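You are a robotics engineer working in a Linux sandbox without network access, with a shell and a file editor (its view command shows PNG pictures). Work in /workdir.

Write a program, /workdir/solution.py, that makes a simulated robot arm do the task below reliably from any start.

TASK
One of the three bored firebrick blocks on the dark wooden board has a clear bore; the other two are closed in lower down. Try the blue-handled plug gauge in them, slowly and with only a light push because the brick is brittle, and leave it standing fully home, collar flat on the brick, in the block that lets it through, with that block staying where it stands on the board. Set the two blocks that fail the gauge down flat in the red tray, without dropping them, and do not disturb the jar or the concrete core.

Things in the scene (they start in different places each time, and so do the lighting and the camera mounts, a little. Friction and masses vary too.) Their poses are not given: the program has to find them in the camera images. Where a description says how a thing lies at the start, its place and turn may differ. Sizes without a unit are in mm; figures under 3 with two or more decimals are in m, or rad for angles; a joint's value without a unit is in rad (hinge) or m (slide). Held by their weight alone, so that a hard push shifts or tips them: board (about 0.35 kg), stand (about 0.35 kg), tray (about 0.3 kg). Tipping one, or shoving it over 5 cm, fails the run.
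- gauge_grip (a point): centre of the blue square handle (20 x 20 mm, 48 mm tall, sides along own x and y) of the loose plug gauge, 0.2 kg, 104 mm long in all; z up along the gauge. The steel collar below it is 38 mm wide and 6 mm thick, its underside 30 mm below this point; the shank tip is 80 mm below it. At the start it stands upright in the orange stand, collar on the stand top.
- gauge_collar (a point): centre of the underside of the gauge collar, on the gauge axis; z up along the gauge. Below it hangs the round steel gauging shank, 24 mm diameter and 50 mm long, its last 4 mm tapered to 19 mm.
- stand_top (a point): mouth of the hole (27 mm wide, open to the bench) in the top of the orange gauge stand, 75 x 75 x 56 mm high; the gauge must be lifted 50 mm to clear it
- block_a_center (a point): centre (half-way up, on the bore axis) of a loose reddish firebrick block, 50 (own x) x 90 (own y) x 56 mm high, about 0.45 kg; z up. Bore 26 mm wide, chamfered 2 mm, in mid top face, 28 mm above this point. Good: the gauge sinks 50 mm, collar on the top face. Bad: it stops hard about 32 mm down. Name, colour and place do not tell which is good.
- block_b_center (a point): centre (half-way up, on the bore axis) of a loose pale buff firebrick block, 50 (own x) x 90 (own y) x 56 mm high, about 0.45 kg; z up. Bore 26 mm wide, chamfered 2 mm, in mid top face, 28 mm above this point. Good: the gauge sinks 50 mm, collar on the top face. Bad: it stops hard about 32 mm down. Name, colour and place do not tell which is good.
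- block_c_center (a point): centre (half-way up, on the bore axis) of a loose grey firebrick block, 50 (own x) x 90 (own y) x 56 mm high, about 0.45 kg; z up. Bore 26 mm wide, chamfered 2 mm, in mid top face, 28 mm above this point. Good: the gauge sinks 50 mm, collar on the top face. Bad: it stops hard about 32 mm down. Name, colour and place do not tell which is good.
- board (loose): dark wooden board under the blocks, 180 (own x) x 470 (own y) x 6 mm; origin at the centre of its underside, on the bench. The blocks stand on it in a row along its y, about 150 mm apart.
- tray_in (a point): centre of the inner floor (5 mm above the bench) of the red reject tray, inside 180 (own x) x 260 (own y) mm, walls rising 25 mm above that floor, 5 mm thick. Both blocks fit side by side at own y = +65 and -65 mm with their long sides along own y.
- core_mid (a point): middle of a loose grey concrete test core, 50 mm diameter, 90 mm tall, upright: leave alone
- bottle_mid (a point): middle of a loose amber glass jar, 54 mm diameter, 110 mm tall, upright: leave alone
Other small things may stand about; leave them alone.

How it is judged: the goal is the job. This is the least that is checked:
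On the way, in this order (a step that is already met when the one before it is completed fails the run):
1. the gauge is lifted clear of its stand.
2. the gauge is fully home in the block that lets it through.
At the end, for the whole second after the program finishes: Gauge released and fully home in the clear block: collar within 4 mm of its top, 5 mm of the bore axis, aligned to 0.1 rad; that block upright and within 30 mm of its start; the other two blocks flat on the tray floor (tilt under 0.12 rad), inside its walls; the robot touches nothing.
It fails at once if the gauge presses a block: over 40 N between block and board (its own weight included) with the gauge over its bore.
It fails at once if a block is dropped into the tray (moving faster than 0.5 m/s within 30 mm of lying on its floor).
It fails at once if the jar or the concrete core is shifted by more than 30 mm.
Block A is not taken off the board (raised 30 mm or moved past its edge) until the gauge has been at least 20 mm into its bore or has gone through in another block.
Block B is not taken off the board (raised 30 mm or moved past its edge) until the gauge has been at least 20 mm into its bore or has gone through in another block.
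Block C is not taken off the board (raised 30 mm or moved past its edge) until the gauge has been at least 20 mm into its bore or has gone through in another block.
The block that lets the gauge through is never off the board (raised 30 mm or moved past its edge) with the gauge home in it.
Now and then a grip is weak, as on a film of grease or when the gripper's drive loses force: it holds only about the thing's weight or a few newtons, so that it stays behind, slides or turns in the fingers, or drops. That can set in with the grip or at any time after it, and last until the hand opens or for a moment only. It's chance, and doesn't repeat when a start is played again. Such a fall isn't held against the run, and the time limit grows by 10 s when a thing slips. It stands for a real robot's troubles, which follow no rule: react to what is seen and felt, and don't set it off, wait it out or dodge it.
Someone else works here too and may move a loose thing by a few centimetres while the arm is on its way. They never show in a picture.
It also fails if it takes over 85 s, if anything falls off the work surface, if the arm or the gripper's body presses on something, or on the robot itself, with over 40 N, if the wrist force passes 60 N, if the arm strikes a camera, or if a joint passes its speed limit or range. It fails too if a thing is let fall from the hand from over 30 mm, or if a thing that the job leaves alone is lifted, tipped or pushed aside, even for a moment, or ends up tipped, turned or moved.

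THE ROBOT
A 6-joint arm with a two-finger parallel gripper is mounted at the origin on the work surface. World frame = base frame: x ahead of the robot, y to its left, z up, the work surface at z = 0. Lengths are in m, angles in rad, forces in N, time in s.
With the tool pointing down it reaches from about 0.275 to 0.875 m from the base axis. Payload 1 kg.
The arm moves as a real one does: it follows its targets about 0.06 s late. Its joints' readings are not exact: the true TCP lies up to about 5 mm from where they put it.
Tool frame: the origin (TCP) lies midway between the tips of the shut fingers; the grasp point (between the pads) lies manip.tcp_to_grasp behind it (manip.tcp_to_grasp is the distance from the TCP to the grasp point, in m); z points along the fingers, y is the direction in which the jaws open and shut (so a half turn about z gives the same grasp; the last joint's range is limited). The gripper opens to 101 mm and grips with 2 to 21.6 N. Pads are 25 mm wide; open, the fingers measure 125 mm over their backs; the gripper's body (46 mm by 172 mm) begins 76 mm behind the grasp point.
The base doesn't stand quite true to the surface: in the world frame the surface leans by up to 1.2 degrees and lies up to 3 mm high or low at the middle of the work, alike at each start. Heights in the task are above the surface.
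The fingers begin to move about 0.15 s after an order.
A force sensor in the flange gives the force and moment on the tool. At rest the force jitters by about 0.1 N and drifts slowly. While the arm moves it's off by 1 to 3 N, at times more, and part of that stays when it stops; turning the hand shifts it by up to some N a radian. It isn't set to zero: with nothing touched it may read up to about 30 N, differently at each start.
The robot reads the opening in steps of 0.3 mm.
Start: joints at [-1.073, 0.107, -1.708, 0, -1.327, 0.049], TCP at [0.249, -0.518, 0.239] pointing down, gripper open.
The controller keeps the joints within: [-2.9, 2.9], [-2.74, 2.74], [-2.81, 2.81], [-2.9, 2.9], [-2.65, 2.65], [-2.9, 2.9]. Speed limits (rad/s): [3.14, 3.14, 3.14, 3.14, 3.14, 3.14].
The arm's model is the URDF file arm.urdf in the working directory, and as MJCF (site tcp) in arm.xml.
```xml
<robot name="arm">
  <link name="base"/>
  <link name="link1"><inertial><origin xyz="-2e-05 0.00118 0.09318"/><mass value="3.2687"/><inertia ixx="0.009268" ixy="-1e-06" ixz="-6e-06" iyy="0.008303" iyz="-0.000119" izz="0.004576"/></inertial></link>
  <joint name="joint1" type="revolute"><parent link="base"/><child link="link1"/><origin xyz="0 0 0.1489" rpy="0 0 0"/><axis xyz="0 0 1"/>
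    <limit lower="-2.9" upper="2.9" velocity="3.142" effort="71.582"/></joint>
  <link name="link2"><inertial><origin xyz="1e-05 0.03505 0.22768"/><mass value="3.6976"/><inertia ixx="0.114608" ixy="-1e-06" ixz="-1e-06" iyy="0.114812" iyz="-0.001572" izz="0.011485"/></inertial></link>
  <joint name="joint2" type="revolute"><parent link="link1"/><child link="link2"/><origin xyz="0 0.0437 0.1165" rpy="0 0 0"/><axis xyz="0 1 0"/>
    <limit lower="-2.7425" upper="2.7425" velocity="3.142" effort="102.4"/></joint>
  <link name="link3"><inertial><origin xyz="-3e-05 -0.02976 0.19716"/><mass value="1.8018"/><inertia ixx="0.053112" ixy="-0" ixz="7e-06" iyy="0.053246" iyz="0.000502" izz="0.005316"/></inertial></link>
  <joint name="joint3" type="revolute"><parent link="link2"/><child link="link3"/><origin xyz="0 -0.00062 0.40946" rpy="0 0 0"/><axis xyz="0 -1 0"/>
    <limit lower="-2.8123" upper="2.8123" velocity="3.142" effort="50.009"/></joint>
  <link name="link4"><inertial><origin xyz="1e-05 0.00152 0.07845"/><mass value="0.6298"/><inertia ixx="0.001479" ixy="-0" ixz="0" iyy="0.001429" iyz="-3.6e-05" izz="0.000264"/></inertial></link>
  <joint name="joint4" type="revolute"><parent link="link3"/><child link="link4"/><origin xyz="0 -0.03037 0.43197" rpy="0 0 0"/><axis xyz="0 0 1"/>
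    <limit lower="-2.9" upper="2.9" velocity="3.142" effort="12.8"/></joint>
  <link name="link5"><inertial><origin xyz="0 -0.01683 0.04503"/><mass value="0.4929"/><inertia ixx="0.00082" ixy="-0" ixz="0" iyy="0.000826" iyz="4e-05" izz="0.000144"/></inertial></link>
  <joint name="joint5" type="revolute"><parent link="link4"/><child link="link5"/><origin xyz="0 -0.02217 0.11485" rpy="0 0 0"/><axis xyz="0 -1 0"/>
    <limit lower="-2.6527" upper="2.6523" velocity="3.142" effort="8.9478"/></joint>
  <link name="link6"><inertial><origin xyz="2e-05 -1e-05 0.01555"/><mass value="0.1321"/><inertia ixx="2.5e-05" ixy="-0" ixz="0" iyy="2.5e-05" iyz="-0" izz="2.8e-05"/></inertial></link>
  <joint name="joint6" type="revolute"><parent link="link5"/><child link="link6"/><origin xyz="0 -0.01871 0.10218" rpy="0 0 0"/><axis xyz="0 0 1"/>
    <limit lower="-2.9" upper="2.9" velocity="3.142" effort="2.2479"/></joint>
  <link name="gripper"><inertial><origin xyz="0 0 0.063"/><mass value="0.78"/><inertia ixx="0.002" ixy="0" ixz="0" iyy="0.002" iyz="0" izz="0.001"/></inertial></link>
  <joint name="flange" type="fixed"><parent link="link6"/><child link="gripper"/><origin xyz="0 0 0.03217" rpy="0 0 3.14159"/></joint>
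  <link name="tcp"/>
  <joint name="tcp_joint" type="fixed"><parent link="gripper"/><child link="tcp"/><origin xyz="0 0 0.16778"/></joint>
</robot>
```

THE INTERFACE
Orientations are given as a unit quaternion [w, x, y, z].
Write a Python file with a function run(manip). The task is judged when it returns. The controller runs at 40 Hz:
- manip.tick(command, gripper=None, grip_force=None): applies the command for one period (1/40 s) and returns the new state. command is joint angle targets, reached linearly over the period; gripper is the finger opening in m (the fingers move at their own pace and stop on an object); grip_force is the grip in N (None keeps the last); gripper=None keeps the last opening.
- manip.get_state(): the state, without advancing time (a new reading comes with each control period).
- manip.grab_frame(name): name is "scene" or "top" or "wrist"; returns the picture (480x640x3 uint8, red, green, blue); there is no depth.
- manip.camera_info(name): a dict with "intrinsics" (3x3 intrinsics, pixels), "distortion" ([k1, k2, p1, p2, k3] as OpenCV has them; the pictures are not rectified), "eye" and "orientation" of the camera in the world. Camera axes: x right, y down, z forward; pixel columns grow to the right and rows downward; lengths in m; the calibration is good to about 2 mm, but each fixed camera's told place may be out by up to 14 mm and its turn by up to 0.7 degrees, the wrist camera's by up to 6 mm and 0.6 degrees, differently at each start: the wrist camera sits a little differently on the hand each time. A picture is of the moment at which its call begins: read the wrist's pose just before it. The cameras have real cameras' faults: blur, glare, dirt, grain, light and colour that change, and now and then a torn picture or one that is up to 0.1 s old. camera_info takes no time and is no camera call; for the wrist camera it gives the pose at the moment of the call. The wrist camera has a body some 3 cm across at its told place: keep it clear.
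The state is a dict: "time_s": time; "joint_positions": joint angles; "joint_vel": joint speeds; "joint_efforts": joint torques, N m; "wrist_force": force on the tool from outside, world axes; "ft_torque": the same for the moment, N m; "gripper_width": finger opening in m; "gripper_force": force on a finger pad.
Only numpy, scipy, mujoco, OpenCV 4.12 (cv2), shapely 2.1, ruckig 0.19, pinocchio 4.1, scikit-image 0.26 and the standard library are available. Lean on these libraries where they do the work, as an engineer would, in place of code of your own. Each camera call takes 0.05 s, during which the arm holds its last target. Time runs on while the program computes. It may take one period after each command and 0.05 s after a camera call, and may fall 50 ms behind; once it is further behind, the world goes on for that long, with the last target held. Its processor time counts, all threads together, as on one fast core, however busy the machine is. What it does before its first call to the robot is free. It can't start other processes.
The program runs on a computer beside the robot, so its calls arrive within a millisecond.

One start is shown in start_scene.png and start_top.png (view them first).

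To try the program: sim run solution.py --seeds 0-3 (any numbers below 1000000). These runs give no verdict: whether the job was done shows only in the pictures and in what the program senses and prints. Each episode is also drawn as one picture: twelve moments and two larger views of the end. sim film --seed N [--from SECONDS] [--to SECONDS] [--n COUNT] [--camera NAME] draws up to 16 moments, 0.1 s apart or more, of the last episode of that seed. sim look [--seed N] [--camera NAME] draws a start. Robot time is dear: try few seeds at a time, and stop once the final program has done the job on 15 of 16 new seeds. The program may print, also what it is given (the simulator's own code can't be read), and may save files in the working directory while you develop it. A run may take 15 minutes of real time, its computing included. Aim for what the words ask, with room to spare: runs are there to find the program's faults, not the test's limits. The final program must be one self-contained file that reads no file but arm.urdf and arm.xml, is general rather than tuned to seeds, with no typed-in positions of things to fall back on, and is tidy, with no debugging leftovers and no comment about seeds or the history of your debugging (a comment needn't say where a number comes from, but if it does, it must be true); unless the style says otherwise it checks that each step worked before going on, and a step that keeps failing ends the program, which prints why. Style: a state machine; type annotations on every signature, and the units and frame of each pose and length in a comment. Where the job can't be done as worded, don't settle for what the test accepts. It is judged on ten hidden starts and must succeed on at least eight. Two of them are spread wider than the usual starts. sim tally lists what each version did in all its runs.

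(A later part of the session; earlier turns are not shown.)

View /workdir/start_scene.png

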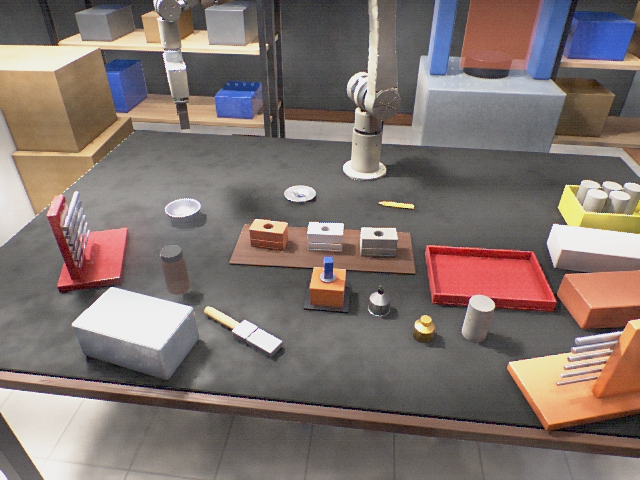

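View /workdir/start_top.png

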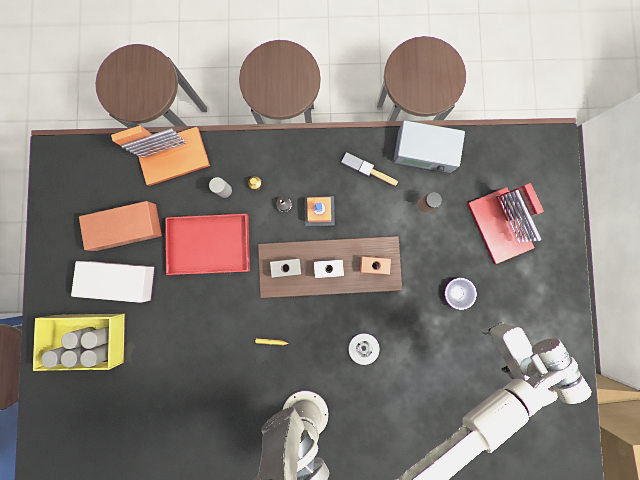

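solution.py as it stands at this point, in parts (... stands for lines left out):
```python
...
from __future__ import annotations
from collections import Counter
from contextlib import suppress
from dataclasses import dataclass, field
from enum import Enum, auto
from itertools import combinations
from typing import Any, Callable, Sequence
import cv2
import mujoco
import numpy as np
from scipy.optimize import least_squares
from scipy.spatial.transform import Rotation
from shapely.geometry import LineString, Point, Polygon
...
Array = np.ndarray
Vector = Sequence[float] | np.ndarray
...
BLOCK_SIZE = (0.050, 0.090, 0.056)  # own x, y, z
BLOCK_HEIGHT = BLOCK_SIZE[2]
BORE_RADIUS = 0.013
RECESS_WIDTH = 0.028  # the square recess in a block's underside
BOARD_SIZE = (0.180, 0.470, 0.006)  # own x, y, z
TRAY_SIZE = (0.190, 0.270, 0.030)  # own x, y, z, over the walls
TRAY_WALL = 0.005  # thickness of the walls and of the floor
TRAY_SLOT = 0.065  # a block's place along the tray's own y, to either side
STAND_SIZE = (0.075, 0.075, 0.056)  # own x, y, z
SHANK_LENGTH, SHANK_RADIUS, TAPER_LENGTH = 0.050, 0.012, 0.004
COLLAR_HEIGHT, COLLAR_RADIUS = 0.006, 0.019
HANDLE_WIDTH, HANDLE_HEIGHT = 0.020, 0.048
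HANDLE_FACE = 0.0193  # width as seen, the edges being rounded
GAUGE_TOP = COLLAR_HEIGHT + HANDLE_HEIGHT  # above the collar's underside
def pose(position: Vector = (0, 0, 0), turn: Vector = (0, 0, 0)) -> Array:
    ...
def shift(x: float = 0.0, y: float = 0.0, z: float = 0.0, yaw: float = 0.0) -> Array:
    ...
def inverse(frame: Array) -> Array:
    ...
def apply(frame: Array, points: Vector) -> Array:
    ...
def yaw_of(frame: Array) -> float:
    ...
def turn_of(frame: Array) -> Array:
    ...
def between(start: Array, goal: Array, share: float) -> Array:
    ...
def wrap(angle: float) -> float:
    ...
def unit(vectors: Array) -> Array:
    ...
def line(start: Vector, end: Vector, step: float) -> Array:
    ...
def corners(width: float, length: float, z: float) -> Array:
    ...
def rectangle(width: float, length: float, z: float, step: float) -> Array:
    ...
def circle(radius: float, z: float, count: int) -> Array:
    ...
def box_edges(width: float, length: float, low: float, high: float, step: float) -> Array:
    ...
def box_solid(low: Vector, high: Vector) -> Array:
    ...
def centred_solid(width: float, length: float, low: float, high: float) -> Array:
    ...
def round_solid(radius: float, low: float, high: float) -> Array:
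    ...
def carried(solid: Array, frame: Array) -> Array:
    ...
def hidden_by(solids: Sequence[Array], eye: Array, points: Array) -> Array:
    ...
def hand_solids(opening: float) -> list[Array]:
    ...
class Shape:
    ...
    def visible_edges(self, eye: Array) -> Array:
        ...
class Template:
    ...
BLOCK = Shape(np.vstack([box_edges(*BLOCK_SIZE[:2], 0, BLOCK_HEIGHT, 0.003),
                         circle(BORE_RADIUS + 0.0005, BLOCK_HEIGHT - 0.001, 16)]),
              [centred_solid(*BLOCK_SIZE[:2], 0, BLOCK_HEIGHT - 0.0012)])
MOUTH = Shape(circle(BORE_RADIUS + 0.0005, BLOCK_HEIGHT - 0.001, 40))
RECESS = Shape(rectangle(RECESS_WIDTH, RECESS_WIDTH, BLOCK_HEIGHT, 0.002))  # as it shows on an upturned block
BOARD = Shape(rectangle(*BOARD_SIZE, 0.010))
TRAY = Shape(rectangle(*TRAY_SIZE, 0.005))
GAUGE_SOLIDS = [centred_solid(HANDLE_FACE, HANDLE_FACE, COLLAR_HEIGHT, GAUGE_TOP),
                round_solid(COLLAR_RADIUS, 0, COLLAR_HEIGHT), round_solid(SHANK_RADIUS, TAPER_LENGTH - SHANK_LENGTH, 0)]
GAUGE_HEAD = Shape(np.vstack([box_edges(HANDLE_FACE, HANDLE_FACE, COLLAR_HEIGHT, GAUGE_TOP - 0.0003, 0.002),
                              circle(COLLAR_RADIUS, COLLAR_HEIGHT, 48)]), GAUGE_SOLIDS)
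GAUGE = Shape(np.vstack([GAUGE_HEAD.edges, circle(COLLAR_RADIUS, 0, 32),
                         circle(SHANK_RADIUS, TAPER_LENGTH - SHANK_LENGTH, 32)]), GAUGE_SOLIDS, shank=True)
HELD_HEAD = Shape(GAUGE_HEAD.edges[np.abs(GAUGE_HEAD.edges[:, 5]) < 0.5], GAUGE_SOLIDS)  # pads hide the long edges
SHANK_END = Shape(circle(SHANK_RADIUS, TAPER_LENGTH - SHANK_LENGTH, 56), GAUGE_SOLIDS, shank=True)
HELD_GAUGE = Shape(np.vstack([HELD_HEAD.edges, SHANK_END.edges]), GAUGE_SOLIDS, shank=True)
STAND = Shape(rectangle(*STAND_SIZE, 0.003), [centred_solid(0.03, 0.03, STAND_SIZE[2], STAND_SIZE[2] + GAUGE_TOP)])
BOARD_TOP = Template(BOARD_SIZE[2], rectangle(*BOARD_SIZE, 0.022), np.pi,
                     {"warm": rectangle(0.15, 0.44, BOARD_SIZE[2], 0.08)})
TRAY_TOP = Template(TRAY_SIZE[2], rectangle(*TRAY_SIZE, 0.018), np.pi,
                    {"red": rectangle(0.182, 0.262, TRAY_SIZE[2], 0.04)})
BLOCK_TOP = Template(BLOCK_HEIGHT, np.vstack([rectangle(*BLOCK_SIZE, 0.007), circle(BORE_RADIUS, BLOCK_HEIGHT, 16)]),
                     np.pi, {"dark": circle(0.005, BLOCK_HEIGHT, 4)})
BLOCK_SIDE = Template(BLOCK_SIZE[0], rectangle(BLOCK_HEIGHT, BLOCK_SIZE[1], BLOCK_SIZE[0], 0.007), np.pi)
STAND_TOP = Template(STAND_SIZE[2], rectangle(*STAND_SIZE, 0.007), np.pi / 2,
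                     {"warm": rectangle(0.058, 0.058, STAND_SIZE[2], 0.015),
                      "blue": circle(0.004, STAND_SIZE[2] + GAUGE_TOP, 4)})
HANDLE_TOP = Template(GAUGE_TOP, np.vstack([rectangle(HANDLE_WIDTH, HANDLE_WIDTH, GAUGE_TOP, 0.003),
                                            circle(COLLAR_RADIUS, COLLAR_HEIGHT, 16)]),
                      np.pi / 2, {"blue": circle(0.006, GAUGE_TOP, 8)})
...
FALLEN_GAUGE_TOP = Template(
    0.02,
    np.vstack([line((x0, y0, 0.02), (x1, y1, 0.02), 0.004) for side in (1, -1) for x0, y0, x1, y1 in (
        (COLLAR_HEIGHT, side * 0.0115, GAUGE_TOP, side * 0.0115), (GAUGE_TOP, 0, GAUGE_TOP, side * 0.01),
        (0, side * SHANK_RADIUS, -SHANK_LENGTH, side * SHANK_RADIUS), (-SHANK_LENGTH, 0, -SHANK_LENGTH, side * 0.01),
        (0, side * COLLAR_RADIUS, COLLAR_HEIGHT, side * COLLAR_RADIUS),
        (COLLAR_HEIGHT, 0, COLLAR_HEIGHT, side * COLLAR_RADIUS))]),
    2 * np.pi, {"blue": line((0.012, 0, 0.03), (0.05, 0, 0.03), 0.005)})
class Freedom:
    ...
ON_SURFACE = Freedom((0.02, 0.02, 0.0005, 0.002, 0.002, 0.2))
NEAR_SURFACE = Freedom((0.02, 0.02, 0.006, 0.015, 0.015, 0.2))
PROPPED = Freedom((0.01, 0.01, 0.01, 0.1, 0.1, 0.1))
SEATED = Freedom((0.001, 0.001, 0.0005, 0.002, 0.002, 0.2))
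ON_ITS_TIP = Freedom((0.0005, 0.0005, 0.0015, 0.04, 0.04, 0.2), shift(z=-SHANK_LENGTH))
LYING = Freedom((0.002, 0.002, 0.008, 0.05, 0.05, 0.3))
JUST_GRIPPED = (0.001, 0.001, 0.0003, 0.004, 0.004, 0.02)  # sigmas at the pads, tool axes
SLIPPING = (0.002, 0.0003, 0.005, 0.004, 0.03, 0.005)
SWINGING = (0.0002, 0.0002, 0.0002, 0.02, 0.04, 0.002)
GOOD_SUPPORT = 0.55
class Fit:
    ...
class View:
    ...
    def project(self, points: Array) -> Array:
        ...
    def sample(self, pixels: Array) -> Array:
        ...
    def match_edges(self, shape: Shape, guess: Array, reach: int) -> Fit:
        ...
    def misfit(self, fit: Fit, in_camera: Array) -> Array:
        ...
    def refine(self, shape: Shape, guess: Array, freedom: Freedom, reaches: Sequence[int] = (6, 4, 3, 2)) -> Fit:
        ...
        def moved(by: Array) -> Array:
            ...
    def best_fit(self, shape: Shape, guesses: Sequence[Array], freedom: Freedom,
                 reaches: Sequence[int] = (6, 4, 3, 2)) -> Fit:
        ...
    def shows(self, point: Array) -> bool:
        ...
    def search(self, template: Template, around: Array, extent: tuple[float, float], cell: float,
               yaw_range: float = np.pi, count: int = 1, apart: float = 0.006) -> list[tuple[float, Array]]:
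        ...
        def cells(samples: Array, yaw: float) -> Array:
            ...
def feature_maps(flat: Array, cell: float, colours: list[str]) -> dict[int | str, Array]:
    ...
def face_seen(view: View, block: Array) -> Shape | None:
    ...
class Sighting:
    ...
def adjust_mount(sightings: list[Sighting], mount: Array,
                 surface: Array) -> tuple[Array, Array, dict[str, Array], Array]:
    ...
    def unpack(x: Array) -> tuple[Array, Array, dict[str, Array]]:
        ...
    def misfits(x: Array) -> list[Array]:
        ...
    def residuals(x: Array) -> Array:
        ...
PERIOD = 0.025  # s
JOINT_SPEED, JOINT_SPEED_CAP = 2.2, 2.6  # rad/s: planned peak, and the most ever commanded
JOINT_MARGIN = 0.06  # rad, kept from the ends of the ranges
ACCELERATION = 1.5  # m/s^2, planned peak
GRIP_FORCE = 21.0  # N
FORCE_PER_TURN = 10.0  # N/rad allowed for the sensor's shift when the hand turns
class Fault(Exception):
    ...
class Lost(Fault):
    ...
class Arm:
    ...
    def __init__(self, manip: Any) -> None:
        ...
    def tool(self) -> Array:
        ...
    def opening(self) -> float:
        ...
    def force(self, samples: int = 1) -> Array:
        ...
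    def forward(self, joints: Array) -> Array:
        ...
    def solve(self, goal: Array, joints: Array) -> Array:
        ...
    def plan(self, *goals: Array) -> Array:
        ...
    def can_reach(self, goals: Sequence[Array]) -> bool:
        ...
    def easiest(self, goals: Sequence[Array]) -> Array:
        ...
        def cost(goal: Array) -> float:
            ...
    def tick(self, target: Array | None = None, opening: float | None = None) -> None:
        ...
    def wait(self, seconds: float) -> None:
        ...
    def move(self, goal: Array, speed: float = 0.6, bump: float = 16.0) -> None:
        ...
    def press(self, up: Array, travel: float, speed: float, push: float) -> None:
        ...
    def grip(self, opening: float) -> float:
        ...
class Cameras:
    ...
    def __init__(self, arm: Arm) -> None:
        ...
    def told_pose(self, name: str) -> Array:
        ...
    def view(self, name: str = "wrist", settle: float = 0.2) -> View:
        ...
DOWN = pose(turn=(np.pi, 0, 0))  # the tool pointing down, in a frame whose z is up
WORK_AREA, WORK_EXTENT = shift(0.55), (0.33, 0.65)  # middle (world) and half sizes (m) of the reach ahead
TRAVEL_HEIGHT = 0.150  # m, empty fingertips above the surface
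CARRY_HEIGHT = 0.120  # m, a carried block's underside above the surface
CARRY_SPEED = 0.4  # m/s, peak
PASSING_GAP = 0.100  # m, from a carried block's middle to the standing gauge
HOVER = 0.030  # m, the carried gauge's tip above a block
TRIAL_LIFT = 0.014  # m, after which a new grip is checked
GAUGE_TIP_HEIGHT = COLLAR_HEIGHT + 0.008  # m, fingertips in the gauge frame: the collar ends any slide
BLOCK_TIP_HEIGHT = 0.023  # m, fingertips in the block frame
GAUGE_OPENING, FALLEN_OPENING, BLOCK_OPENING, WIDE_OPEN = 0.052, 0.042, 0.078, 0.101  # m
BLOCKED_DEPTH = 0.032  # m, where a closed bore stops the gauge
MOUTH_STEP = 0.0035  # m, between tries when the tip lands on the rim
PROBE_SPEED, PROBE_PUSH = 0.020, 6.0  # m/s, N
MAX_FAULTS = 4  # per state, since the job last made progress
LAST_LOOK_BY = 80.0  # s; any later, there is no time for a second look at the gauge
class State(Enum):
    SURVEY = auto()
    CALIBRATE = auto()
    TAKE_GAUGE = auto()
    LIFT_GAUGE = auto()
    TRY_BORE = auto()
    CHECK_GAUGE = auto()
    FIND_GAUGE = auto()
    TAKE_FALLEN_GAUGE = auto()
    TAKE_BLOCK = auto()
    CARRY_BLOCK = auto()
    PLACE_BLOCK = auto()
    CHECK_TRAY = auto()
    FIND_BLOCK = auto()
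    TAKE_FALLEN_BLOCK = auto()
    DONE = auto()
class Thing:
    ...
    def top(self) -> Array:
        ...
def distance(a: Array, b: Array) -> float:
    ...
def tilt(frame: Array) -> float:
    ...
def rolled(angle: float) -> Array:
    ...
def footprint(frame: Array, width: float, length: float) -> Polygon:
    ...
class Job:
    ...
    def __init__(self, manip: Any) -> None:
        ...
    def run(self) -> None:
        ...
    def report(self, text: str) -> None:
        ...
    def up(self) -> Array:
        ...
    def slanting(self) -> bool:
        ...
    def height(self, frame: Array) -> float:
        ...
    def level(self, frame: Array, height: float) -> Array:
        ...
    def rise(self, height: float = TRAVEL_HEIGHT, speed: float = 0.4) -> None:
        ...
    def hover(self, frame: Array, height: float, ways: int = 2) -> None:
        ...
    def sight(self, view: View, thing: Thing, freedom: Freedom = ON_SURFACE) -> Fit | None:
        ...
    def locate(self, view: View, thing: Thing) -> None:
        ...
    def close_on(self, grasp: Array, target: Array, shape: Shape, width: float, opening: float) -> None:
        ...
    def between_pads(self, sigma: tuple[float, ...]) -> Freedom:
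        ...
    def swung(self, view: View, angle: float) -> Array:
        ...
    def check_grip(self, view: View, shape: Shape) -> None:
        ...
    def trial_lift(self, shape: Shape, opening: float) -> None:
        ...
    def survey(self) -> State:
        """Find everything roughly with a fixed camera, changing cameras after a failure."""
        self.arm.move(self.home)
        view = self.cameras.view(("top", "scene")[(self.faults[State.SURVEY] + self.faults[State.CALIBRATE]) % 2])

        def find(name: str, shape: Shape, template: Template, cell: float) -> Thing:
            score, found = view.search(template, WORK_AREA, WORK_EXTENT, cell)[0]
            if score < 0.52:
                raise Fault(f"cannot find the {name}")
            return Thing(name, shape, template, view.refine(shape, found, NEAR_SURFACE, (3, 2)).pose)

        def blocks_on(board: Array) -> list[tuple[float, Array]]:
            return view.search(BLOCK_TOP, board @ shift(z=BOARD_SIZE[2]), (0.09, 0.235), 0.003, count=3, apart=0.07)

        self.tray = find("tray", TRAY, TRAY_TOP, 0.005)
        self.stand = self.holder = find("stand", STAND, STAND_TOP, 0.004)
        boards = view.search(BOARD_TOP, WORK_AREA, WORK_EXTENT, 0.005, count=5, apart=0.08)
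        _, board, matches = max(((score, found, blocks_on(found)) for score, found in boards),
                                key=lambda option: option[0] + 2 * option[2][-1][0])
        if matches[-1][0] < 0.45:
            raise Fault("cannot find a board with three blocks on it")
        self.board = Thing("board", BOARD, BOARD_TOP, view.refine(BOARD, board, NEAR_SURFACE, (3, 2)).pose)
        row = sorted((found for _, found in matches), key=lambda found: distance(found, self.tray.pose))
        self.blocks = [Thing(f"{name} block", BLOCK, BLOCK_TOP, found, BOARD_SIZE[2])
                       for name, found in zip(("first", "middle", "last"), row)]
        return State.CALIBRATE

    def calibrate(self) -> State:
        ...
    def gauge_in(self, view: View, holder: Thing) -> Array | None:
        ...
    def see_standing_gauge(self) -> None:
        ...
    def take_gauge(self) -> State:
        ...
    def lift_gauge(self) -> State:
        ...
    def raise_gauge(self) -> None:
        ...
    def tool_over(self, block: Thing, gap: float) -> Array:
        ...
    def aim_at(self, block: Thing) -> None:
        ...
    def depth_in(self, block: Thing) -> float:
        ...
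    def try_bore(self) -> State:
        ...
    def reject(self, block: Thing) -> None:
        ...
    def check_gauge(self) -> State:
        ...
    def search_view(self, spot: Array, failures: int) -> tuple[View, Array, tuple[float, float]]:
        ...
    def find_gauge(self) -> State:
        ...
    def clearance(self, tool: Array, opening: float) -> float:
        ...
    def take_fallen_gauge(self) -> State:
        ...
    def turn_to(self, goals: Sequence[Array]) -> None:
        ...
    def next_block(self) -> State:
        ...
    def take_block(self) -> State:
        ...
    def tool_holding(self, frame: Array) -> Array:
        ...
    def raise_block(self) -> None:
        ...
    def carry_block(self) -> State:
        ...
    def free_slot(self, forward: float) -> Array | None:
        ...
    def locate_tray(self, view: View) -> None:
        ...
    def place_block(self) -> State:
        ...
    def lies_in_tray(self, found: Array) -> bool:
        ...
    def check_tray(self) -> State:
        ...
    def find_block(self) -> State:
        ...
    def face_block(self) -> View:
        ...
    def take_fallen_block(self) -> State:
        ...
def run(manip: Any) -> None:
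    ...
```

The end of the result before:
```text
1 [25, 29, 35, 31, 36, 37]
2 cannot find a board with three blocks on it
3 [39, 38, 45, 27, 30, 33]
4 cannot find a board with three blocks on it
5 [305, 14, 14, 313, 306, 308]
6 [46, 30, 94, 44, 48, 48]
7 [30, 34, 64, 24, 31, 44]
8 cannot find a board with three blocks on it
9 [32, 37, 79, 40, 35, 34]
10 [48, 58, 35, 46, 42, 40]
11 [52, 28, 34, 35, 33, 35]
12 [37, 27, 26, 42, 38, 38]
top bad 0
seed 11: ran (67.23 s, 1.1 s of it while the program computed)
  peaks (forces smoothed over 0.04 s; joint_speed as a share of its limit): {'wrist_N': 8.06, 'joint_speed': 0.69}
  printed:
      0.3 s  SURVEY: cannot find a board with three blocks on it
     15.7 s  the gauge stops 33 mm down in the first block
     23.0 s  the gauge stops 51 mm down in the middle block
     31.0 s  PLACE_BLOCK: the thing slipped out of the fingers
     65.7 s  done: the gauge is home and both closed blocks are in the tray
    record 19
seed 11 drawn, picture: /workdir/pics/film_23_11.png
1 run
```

```bash
cd /workdir; sed -i 's/if matches\[-1\]\[0\] < 0.45:/if matches[-1][0] < 0.40:/' solution.py; sim run solution.py --seeds 100-107
```

```text
seed 100: ran (46.11 s, 0.81 s of it while the program computed)
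  peaks (forces smoothed over 0.04 s; joint_speed as a share of its limit): {'wrist_N': 8.17, 'joint_speed': 0.69}
  printed:
     16.3 s  the gauge stops 51 mm down in the middle block
     44.7 s  done: the gauge is home and both closed blocks are in the tray
seed 101: ran (51.45 s, 0.88 s of it while the program computed)
  peaks (forces smoothed over 0.04 s; joint_speed as a share of its limit): {'wrist_N': 6.93, 'joint_speed': 0.69}
  printed:
     15.2 s  the gauge stops 34 mm down in the middle block
     22.6 s  the gauge stops 52 mm down in the last block
     50.0 s  done: the gauge is home and both closed blocks are in the tray
seed 102: ran (51.85 s, 0.78 s of it while the program computed)
  peaks (forces smoothed over 0.04 s; joint_speed as a share of its limit): {'wrist_N': 8.08, 'joint_speed': 0.69}; upsets: ['tray was moved 26 mm at 30.6 s']
  printed:
     15.4 s  the gauge stops 34 mm down in the middle block
     22.8 s  the gauge stops 52 mm down in the last block
     50.4 s  done: the gauge is home and both closed blocks are in the tray
seed 103: ran (51.68 s, 0.81 s of it while the program computed)
  peaks (forces smoothed over 0.04 s; joint_speed as a share of its limit): {'wrist_N': 6.99, 'joint_speed': 0.69}; upsets: ['tray was moved 18 mm at 27.4 s']
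  printed:
     15.4 s  the gauge stops 33 mm down in the middle block
     22.7 s  the gauge stops 51 mm down in the last block
     50.2 s  done: the gauge is home and both closed blocks are in the tray
seed 104: ran (52.67 s, 0.82 s of it while the program computed)
  peaks (forces smoothed over 0.04 s; joint_speed as a share of its limit): {'wrist_N': 7.79, 'joint_speed': 0.69}
  printed:
     15.1 s  the gauge stops 34 mm down in the first block
     22.5 s  the gauge stops 52 mm down in the middle block
     51.2 s  done: the gauge is home and both closed blocks are in the tray
seed 105: ran (65.46 s, 1.06 s of it while the program computed)
  peaks (forces smoothed over 0.04 s; joint_speed as a share of its limit): {'wrist_N': 7.2, 'joint_speed': 0.69}; upsets: ['tray was moved 29 mm at 34.5 s']
  printed:
      8.8 s  the held thing has moved 13 mm and 0.27 rad in the fingers
     10.4 s  LIFT_GAUGE: the grip is weak
     14.2 s  the held thing has moved 5 mm and 0.09 rad in the fingers
     15.7 s  LIFT_GAUGE: the grip is weak
     21.9 s  the held thing has moved 4 mm and 0.03 rad in the fingers
     26.5 s  the gauge stops 45 mm down in the middle block
     45.4 s  the held thing has moved 5 mm and 0.00 rad in the fingers
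     46.8 s  TAKE_BLOCK: the grip is weak
     51.0 s  the held thing has moved 4 mm and 0.00 rad in the fingers
     52.4 s  TAKE_BLOCK: the grip is weak
     56.7 s  the held thing has moved 5 mm and 0.00 rad in the fingers
     58.2 s  TAKE_BLOCK: the grip is weak
     62.7 s  the held thing has moved 4 mm and 0.00 rad in the fingers
     64.2 s  TAKE_BLOCK: the grip is weak
     64.2 s  giving up: TAKE_BLOCK keeps failing (the grip is weak)
seed 106: ran (53.06 s, 1.08 s of it while the program computed)
  peaks (forces smoothed over 0.04 s; joint_speed as a share of its limit): {'wrist_N': 7.91, 'joint_speed': 0.69}
  printed:
     15.4 s  the gauge stops 34 mm down in the first block
     22.9 s  the gauge stops 52 mm down in the middle block
     51.6 s  done: the gauge is home and both closed blocks are in the tray
seed 107: ran (47.09 s, 0.77 s of it while the program computed)
  peaks (forces smoothed over 0.04 s; joint_speed as a share of its limit): {'wrist_N': 8.32, 'joint_speed': 0.69}
  printed:
     16.3 s  the gauge stops 52 mm down in the middle block
     45.6 s  done: the gauge is home and both closed blocks are in the tray
seed 100 drawn, picture: /workdir/pics/film_31_100.png
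seed 101 drawn, picture: /workdir/pics/film_31_101.png
seed 102 drawn, picture: /workdir/pics/film_31_102.png
seed 103 drawn, picture: /workdir/pics/film_31_103.png
seed 104 drawn, picture: /workdir/pics/film_31_104.png
seed 105 drawn, picture: /workdir/pics/film_31_105.png
seed 106 drawn, picture: /workdir/pics/film_31_106.png
seed 107 drawn, picture: /workdir/pics/film_31_107.png
8 run
```

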